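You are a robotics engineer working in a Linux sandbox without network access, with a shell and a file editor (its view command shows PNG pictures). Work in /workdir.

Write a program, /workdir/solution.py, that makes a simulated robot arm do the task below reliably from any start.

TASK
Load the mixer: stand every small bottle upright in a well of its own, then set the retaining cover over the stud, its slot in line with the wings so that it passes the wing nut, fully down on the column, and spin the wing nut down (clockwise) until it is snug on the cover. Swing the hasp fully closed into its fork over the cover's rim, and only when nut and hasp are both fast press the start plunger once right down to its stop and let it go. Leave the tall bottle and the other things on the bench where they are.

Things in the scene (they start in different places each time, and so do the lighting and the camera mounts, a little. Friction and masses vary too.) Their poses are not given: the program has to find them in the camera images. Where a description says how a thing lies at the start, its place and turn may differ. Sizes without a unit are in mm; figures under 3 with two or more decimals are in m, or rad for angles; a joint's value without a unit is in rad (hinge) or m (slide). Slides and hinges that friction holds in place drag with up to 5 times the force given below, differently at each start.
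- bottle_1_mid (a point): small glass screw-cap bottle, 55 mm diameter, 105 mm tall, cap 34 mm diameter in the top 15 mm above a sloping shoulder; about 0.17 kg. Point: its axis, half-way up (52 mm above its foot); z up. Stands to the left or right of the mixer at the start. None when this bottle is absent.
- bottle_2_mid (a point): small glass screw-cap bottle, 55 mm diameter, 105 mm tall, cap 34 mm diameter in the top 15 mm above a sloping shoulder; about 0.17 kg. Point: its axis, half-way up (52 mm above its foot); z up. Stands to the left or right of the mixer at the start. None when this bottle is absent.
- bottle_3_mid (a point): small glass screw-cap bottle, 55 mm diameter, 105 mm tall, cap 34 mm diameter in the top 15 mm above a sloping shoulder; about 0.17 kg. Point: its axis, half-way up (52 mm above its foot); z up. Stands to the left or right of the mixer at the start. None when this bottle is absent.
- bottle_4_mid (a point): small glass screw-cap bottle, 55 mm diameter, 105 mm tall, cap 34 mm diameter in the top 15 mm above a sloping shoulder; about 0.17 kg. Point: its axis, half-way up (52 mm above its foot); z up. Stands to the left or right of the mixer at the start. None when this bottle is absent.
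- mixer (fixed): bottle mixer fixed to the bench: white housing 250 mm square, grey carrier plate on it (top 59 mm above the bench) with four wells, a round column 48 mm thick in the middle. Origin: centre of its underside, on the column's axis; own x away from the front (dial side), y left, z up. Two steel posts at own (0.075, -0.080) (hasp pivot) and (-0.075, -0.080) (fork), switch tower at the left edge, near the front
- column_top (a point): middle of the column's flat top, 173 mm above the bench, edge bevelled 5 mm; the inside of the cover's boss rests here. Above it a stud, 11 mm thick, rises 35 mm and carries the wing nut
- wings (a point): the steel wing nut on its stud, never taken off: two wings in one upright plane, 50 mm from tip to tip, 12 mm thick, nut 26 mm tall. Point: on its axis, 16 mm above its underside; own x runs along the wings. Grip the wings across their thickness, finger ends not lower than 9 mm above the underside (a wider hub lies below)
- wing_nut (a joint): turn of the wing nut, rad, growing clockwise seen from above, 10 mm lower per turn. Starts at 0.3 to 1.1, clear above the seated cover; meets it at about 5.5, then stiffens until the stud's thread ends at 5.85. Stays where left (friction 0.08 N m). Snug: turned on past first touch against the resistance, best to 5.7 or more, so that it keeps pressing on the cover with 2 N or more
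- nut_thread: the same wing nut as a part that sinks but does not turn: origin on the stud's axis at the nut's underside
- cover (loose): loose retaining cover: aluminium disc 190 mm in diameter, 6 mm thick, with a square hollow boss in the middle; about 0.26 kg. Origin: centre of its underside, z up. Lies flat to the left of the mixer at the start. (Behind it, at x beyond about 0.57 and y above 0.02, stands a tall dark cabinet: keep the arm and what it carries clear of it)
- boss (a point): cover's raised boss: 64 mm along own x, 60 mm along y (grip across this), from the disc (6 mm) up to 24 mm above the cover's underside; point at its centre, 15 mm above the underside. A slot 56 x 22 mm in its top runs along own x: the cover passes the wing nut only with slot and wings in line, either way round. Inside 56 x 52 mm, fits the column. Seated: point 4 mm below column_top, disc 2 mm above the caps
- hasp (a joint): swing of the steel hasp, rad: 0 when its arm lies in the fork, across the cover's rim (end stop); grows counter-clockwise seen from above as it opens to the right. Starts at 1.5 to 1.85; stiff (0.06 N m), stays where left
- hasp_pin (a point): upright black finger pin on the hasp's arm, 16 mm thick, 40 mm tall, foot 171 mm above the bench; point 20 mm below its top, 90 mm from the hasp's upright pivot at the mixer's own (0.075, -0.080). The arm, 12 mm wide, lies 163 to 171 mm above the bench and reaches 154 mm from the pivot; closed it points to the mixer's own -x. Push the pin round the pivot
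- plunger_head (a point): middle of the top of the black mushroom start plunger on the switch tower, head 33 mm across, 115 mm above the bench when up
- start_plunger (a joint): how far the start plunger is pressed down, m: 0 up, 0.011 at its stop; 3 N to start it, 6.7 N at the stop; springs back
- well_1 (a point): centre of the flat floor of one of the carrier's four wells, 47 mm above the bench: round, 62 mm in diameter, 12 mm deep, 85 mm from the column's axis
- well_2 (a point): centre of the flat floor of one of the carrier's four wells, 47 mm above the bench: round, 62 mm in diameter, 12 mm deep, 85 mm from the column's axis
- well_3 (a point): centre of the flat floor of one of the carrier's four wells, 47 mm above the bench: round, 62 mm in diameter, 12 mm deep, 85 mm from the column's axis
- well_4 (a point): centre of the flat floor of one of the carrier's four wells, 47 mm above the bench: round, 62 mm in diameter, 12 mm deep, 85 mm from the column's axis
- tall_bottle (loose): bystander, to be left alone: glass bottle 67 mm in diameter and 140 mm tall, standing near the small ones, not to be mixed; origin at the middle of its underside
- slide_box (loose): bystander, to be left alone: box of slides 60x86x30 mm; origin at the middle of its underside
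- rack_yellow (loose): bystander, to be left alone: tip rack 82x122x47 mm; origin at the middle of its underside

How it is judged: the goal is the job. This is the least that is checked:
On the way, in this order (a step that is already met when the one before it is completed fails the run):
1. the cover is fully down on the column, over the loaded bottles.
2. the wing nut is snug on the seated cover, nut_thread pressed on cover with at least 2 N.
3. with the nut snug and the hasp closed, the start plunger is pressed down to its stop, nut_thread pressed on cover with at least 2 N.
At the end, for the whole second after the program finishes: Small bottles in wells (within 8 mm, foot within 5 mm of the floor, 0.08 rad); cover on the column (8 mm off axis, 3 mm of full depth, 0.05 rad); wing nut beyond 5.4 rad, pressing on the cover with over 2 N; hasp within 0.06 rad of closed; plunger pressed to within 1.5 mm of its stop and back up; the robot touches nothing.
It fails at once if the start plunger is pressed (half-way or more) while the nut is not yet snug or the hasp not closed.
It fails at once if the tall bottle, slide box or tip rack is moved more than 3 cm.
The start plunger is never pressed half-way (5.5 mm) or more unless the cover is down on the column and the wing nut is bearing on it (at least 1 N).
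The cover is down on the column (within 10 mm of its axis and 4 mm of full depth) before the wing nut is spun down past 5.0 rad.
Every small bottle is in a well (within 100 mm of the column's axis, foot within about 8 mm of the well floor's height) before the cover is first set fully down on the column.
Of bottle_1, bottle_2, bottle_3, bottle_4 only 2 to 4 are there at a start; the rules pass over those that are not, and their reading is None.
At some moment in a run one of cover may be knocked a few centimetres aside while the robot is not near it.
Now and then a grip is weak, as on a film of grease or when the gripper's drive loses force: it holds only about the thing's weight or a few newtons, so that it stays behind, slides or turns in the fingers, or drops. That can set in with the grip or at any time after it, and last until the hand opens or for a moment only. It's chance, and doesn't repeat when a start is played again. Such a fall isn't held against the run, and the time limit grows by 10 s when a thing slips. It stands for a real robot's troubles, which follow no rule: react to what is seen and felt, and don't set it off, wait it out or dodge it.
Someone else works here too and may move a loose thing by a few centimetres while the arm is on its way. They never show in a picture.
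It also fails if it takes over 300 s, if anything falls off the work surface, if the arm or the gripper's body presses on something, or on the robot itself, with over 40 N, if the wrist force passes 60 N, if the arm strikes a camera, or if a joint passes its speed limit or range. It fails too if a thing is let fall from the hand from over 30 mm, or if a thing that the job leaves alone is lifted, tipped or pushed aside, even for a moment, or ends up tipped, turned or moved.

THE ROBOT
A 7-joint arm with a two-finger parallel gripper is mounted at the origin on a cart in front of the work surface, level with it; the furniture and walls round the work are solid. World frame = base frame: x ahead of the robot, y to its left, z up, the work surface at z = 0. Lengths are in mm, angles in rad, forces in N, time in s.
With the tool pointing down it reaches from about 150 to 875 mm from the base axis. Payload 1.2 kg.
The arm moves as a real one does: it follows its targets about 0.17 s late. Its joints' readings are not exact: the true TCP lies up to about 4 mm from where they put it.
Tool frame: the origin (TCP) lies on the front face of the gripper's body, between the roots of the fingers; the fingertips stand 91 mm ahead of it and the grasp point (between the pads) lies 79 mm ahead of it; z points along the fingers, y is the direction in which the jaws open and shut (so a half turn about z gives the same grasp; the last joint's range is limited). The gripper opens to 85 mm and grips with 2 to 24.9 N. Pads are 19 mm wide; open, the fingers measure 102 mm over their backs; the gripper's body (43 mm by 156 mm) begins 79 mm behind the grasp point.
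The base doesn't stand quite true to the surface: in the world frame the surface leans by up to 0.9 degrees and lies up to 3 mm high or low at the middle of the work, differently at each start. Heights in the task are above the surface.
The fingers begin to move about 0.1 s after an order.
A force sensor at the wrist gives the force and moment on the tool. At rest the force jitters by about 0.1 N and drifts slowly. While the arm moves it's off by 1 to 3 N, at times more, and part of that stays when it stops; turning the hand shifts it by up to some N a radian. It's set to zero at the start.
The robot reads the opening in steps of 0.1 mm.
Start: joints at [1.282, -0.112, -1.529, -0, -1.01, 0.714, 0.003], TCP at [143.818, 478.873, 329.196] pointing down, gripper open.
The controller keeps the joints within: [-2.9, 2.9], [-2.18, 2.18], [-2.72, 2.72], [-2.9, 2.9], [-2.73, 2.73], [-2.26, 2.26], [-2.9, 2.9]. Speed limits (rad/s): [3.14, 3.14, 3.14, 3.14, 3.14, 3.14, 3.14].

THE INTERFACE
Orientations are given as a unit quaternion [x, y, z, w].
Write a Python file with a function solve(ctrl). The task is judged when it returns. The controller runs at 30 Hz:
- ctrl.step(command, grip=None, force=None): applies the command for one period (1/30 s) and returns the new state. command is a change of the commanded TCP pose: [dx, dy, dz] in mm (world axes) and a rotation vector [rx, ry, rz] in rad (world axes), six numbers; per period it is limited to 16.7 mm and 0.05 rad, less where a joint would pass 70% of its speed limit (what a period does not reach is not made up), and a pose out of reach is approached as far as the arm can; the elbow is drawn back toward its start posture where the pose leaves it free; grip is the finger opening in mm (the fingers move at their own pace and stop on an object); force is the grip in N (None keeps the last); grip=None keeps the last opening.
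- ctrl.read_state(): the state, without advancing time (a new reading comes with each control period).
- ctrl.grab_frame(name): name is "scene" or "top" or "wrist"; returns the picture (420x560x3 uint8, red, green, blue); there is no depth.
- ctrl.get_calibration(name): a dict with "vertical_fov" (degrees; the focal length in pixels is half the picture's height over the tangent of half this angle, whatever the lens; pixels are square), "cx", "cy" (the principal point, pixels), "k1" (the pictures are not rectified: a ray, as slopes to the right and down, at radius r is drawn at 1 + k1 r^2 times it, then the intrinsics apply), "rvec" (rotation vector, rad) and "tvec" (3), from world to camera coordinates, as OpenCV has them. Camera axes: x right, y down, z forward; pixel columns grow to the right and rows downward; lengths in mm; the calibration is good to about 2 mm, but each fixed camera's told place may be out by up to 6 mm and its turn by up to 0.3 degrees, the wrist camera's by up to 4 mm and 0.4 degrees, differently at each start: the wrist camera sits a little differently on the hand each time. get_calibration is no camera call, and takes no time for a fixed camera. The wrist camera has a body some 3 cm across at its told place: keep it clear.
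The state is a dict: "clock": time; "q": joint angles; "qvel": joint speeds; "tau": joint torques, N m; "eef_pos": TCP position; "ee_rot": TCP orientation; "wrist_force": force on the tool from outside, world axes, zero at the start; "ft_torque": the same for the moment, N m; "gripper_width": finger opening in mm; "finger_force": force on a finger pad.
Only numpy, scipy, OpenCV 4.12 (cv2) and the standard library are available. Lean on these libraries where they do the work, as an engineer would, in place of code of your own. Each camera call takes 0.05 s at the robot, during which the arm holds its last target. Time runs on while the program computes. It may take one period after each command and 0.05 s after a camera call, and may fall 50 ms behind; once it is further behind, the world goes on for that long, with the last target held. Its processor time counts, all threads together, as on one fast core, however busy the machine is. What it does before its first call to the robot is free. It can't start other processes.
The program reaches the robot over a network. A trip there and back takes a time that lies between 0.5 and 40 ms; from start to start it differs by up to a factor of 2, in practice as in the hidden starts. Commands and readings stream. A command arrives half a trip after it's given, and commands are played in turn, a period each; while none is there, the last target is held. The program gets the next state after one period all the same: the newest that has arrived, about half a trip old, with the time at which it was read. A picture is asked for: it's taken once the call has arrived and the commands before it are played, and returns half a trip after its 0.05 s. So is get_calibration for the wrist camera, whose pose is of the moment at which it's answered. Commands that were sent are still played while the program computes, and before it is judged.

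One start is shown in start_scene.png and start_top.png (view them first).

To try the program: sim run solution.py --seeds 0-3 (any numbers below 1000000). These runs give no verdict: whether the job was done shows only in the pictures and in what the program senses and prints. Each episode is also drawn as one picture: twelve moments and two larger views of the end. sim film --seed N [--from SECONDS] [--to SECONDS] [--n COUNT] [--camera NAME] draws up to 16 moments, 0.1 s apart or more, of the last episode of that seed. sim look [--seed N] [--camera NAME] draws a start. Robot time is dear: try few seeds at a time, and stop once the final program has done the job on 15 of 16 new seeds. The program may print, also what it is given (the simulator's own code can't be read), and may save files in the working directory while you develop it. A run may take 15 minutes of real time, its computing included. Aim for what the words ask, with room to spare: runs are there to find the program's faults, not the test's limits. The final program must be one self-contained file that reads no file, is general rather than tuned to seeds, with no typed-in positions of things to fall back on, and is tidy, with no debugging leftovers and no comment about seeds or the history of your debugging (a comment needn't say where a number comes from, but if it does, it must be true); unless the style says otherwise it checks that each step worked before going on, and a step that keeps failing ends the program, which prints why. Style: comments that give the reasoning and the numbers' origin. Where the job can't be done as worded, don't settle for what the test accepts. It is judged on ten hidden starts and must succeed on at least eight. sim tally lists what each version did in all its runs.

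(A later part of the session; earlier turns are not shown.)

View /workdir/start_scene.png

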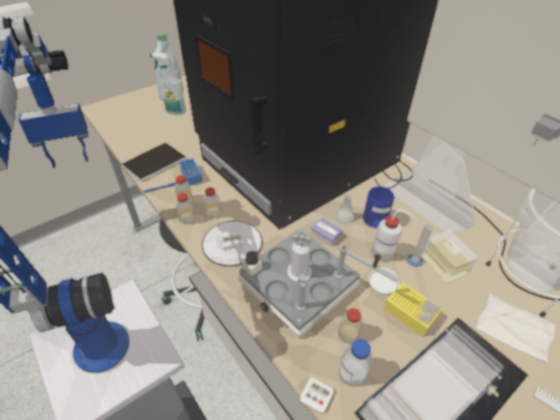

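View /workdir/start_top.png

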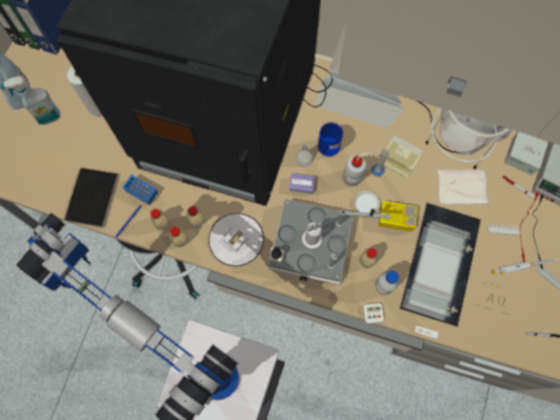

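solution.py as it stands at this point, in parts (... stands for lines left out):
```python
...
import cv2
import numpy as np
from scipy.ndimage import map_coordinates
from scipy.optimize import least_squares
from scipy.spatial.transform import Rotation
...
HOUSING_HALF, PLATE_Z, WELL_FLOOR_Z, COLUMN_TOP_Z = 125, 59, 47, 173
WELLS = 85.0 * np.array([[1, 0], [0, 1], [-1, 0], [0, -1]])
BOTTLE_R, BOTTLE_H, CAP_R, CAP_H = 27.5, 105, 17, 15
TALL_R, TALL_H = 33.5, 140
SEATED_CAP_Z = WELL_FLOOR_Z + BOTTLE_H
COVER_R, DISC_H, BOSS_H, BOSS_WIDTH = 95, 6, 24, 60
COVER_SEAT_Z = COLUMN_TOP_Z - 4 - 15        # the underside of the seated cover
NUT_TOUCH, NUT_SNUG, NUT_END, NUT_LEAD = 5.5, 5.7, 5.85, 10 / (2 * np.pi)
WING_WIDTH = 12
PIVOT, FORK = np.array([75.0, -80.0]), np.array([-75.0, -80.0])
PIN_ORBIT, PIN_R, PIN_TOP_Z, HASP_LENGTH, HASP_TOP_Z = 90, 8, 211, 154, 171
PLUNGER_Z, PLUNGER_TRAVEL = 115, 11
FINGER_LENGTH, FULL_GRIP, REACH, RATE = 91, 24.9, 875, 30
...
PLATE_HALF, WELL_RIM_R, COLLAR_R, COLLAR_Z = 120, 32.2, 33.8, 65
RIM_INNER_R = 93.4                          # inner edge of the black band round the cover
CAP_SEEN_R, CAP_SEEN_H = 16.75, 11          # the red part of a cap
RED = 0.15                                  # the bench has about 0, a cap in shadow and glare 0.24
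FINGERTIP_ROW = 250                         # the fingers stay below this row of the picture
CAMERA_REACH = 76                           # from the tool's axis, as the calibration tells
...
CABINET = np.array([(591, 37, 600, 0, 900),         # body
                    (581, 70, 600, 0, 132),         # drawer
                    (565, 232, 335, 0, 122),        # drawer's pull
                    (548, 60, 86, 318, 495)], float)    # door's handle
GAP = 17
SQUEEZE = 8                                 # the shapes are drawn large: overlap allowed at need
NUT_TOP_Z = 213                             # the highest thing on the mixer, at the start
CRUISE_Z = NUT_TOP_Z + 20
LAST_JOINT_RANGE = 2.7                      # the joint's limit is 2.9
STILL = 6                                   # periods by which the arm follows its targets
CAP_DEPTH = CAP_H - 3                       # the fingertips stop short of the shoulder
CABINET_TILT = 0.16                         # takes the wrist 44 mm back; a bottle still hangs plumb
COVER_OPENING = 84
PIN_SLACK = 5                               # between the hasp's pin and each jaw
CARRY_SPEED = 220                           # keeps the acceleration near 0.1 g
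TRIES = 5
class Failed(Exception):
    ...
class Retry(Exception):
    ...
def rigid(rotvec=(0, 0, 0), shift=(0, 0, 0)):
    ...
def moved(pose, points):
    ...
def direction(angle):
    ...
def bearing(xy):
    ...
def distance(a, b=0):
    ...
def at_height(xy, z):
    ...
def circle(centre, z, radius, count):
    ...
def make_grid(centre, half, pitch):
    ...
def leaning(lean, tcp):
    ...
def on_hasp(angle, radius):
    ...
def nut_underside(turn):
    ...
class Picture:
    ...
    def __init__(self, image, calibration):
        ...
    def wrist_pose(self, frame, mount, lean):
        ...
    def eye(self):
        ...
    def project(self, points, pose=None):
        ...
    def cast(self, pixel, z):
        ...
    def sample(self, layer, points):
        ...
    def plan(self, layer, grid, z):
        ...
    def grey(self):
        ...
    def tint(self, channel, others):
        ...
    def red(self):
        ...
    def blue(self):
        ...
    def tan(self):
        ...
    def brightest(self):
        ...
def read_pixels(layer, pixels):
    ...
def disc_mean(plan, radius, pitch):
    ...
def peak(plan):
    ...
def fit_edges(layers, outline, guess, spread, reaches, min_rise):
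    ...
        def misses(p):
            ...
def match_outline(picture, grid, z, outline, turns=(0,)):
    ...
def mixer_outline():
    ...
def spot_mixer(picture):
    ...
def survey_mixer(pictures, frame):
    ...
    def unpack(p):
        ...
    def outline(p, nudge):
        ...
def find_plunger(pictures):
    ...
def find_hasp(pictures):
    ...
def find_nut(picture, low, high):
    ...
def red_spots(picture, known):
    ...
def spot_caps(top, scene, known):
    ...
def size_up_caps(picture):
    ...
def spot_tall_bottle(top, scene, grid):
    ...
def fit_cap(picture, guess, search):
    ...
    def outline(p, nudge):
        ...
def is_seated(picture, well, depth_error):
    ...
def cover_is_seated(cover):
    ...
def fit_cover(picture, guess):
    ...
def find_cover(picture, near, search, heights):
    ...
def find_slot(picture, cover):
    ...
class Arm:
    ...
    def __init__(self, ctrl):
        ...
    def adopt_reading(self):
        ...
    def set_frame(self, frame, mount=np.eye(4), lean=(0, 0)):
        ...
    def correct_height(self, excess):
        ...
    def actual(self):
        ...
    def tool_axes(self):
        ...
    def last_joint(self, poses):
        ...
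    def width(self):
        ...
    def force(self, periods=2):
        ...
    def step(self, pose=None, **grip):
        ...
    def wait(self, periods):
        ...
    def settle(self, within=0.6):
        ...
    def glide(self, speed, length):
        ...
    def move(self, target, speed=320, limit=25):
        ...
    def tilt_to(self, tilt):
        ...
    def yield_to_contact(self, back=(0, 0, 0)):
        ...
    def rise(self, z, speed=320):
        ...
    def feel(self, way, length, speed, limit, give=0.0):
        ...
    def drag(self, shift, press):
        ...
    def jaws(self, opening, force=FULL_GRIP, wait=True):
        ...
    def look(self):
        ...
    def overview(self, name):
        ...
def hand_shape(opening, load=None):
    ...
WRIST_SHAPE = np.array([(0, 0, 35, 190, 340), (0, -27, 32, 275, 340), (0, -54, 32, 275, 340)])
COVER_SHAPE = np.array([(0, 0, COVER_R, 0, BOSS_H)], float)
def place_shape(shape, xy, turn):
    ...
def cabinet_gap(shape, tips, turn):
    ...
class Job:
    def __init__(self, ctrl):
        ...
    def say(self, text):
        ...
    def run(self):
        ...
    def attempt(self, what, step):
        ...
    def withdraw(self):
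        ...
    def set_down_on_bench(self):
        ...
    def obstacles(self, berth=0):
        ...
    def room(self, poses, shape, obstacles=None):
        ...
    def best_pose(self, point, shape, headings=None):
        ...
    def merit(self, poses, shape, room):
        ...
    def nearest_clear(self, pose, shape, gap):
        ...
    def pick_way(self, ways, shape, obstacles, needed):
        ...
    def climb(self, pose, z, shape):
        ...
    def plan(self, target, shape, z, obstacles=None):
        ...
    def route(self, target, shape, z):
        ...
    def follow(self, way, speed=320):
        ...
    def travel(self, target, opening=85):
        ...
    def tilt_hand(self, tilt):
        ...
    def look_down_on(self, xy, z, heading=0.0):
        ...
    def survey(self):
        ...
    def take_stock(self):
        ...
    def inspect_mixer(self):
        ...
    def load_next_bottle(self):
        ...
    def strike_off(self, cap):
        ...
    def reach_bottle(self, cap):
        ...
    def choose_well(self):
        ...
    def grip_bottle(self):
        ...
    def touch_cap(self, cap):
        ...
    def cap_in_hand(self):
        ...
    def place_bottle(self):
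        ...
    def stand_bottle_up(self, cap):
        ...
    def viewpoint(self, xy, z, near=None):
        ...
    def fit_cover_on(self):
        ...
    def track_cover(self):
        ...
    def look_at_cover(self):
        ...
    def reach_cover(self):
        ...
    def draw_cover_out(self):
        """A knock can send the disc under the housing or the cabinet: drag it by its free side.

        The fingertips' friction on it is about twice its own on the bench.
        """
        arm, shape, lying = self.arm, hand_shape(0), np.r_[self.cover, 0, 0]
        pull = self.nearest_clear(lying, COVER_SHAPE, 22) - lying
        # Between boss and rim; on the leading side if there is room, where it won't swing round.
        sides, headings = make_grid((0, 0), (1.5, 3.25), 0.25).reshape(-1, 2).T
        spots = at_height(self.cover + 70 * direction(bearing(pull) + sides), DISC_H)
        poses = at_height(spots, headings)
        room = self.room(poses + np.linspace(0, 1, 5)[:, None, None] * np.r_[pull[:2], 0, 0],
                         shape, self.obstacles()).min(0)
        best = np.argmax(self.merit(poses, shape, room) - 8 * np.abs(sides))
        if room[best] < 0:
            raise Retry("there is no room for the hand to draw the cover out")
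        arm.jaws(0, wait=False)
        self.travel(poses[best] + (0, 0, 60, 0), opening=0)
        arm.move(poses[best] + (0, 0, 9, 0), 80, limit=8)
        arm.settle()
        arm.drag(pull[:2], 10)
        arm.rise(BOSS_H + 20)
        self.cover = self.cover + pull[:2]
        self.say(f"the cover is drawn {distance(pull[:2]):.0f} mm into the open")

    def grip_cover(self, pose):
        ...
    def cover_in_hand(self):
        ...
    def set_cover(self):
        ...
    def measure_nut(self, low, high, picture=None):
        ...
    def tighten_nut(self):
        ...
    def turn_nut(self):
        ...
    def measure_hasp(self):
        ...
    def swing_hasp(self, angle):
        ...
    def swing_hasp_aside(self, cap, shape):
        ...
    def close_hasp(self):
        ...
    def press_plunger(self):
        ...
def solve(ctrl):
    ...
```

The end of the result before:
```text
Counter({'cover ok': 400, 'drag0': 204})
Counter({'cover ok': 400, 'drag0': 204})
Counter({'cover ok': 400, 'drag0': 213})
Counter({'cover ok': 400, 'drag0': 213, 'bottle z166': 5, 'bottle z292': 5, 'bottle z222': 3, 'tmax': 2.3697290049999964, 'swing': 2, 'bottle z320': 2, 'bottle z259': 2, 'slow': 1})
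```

```bash
cd /workdir && sed -i 's/arm.rise(BOSS_H + 20)/arm.rise(PLATE_Z + 10)/' solution.py && sim run solution.py --seeds 112,114 || (sim run solution.py --seeds 112; sim run solution.py --seeds 114)
```

```text
seed 112: ran (185.01 s, 2.33 s of it while the program computed)
  peaks (forces smoothed over 0.04 s; joint_speed as a share of its limit): {'wrist_N': 15.02, 'joint_speed': 0.57}; upsets: ['cover knocked at 35.3 s']
  printed:
      16.6 s  4 bottles, mixer at [ 514. -131.], hasp 1.67
      35.4 s  bottle 1 stands in its well
      45.0 s  the hasp is swung to 0.90, clear of a bottle
      61.4 s  bottle 2 stands in its well
      80.2 s  bottle 3 stands in its well
      99.2 s  bottle 4 stands in its well
     116.0 s  the cover is drawn 83 mm into the open
     141.2 s  the cover is down on the column
     164.6 s  the nut is at 5.86
     176.6 s  the hasp is at -0.01 by feel and 0.01 by sight
     183.7 s  the mixer is started
seed 114: ran (139.59 s, 2.12 s of it while the program computed)
  peaks (forces smoothed over 0.04 s; joint_speed as a share of its limit): {'wrist_N': 15.1, 'joint_speed': 0.49}; upsets: ['cover knocked at 55.1 s']
  printed:
      17.0 s  2 bottles, mixer at [ 527. -152.], hasp 1.73
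      35.5 s  bottle 1 stands in its well
      56.4 s  bottle 2 stands in its well
      72.4 s  the cover is drawn 90 mm into the open
      99.5 s  the cover is down on the column
     117.2 s  the nut is at 5.86
     131.3 s  the hasp is at -0.02 by feel and -0.00 by sight
     138.3 s  the mixer is started
seed 112 drawn, picture: /workdir/pics/film_44_112.png
seed 114 drawn, picture: /workdir/pics/film_44_114.png
2 run
```

```bash
cd /workdir && sim film --seed 112 --from 106 --to 128 --n 8; sim film --seed 113 --from 62 --to 108 --n 12; md5sum solution.py
```

```text
picture: /workdir/pics/part_8_112.png
picture: /workdir/pics/part_9_113.png
e43eec24c9242599d6a55b3cacc581c9  solution.py
```

View /workdir/pics/part_8_112.png

View /workdir/pics/film_39_113.png

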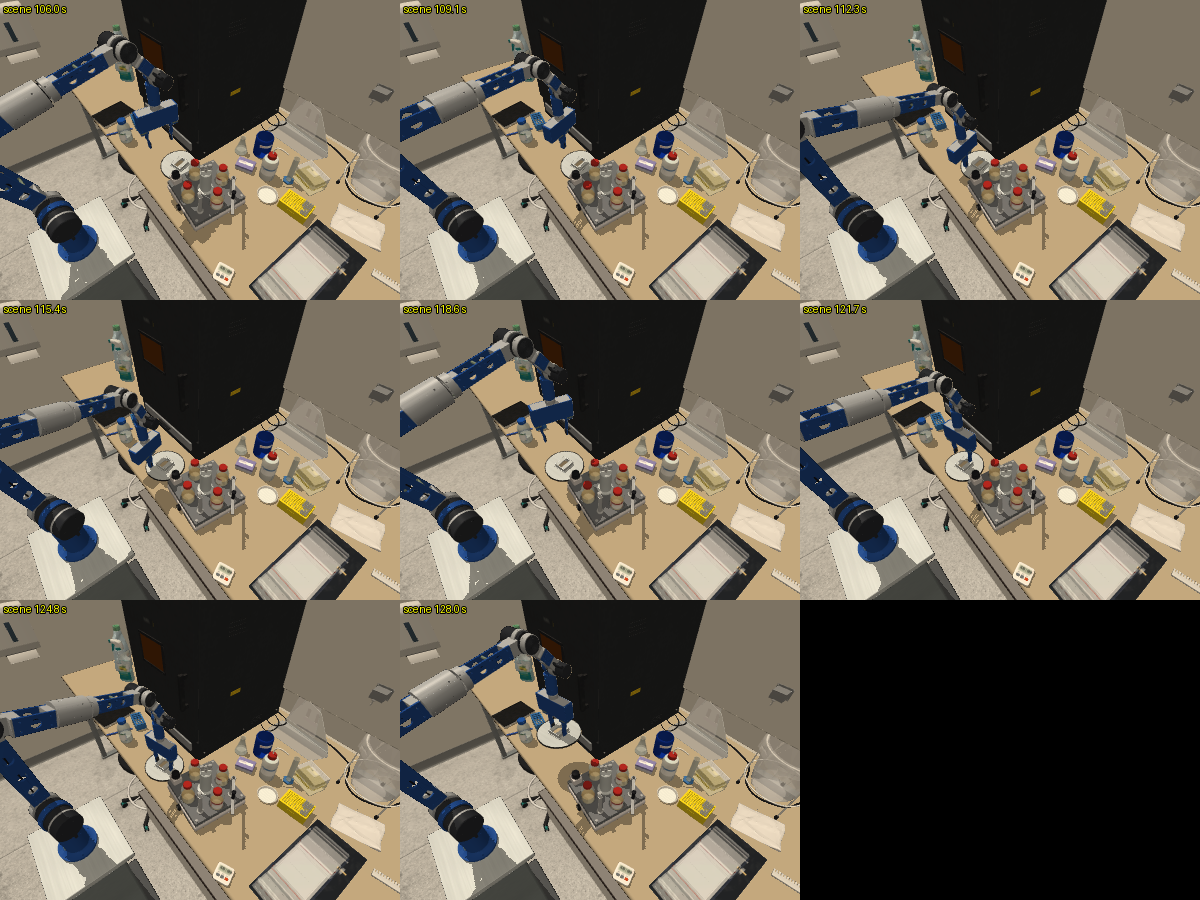

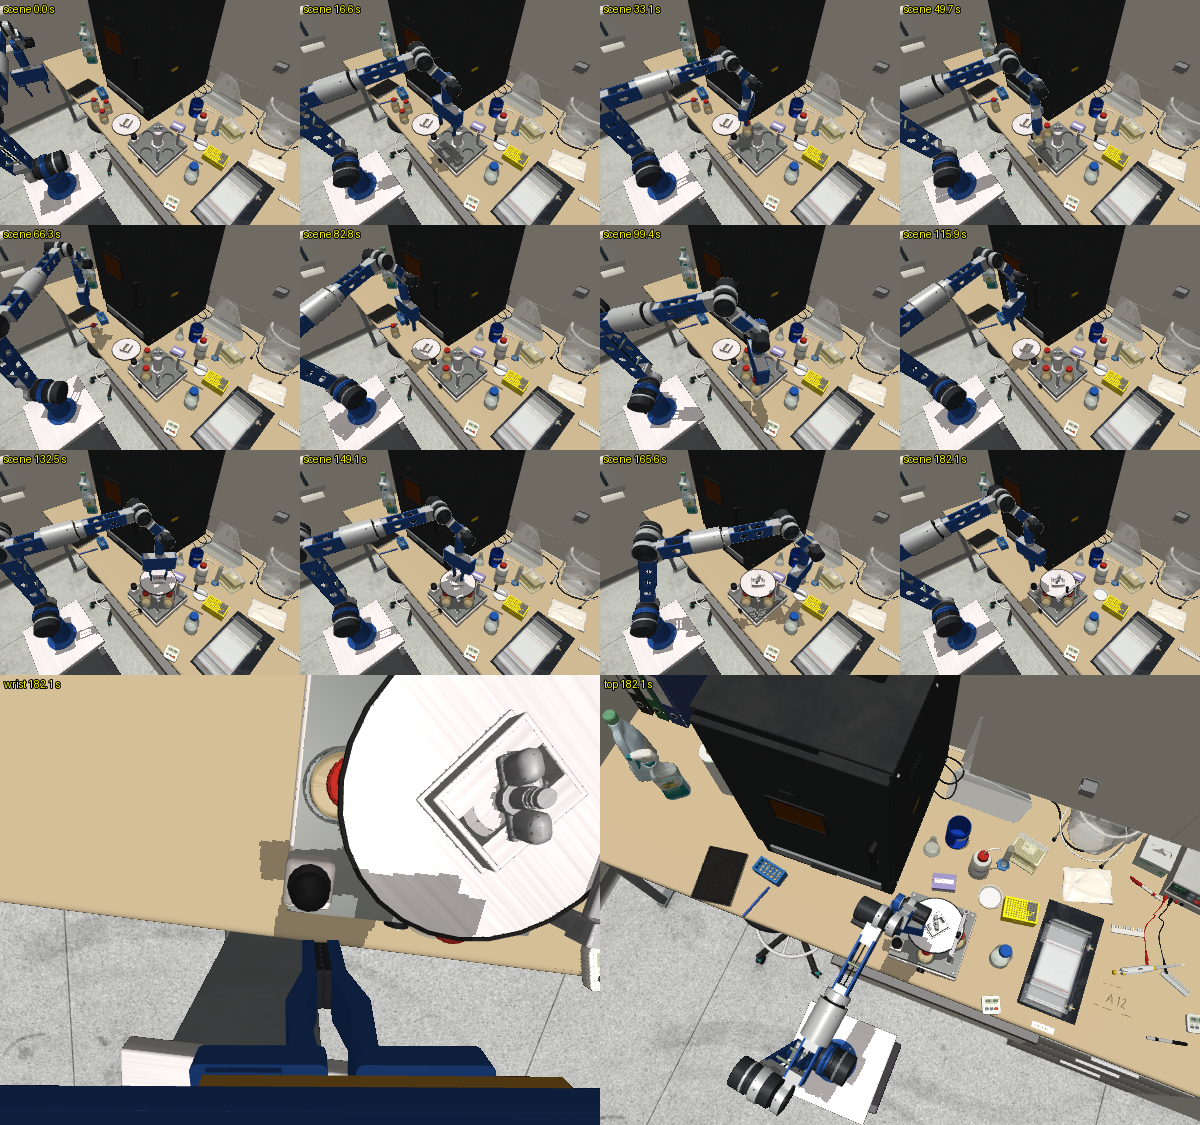

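```bash
cd /workdir && sim run solution.py --seeds 115-118
```

```text
seed 115: ran (143.91 s, 2.06 s of it while the program computed)
  peaks (forces smoothed over 0.04 s; joint_speed as a share of its limit): {'wrist_N': 14.9, 'joint_speed': 0.48}; upsets: ['cover knocked at 9.7 s']
  printed:
      16.8 s  3 bottles, mixer at [ 526. -139.], hasp 1.54
      34.9 s  bottle 1 stands in its well
      53.4 s  bottle 2 stands in its well
      71.8 s  bottle 3 stands in its well
     101.3 s  the cover is down on the column
     122.0 s  the nut is at 5.83
     135.6 s  the hasp is at -0.02 by feel and -0.00 by sight
     142.6 s  the mixer is started
seed 116: ran (150.26 s, 1.82 s of it while the program computed)
  peaks (forces smoothed over 0.04 s; joint_speed as a share of its limit): {'wrist_N': 19.0, 'joint_speed': 0.46}; upsets: ['cover knocked at 62.7 s']
  printed:
      16.8 s  2 bottles, mixer at [ 516. -131.], hasp 1.71
      34.9 s  bottle 1 stands in its well
      54.6 s  bottle 2 stands in its well
      69.1 s  the cover is drawn 20 mm into the open
      79.5 s  the cover is drawn 80 mm into the open
     106.9 s  the cover is down on the column
     127.3 s  the nut is at 5.85
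     141.9 s  the hasp is at -0.02 by feel and 0.00 by sight
     148.9 s  the mixer is started
seed 117: stopped at 89.33 s: the arm or the gripper's body pressed on something with over 40 N (arm wrist1 on gel_imager_c13) (89.33 s, 0.92 s of it while the program computed)
  peaks (forces smoothed over 0.04 s; joint_speed as a share of its limit): {'wrist_N': 6.69, 'joint_speed': 0.49}; upsets: ['cover knocked at 40.6 s', 'bottle_1 was moved 29 mm at 87.9 s']
  printed:
      16.9 s  2 bottles, mixer at [ 529. -153.], hasp 1.58
      27.6 s  loading a bottle: the cap is not square between the fingers
      39.3 s  loading a bottle: the cap is not square between the fingers
      51.1 s  loading a bottle: the cap is not square between the fingers
      63.9 s  the hasp is swung to 1.80, clear of a bottle
      81.7 s  bottle 1 stands in its well
seed 118: ran (152.3 s, 2.67 s of it while the program computed)
  peaks (forces smoothed over 0.04 s; joint_speed as a share of its limit): {'wrist_N': 14.54, 'joint_speed': 0.55}; upsets: ['bottle_2 was moved 15 mm at 49.5 s', 'cover knocked at 58.6 s']
  printed:
      16.7 s  3 bottles, mixer at [ 530. -129.], hasp 1.51
      25.9 s  the hasp is swung to 0.90, clear of a bottle
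      46.3 s  bottle 1 stands in its well
      65.5 s  bottle 2 stands in its well
      83.8 s  bottle 3 stands in its well
     112.8 s  the cover is down on the column
     131.2 s  the nut is at 5.88
     143.9 s  the hasp is at -0.02 by feel and -0.00 by sight
     151.0 s  the mixer is started
seed 115 drawn, picture: /workdir/pics/film_48_115.png
seed 116 drawn, picture: /workdir/pics/film_48_116.png
seed 117 drawn, picture: /workdir/pics/film_48_117.png
seed 118 drawn, picture: /workdir/pics/film_48_118.png
4 run
```

View /workdir/pics/film_48_117.png

```bash
cd /workdir && sim film --seed 117 --from 85.5 --to 89.3 --n 6 --camera top; sim film --seed 117 --from 21 --to 28 --n 6 --camera wrist; sim film --seed 116 --from 60 --to 82 --n 12 --camera wrist
```

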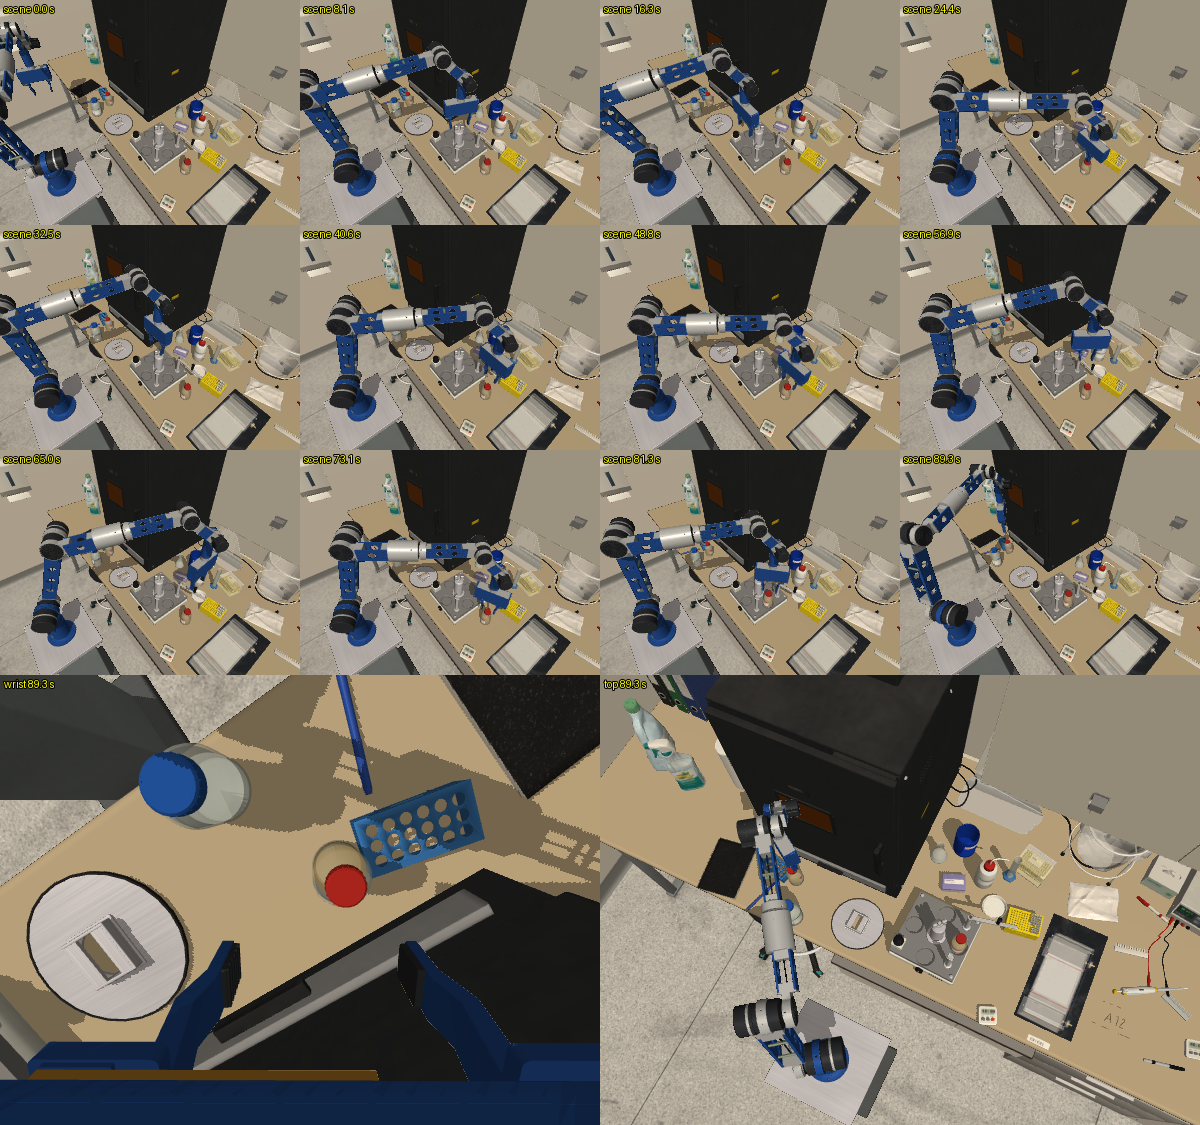

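```text
picture: /workdir/pics/part_10_117.png
picture: /workdir/pics/part_11_117.png
picture: /workdir/pics/part_12_116.png
```

View /workdir/pics/part_10_117.png

View /workdir/pics/part_11_117.png

View /workdir/pics/part_12_116.png

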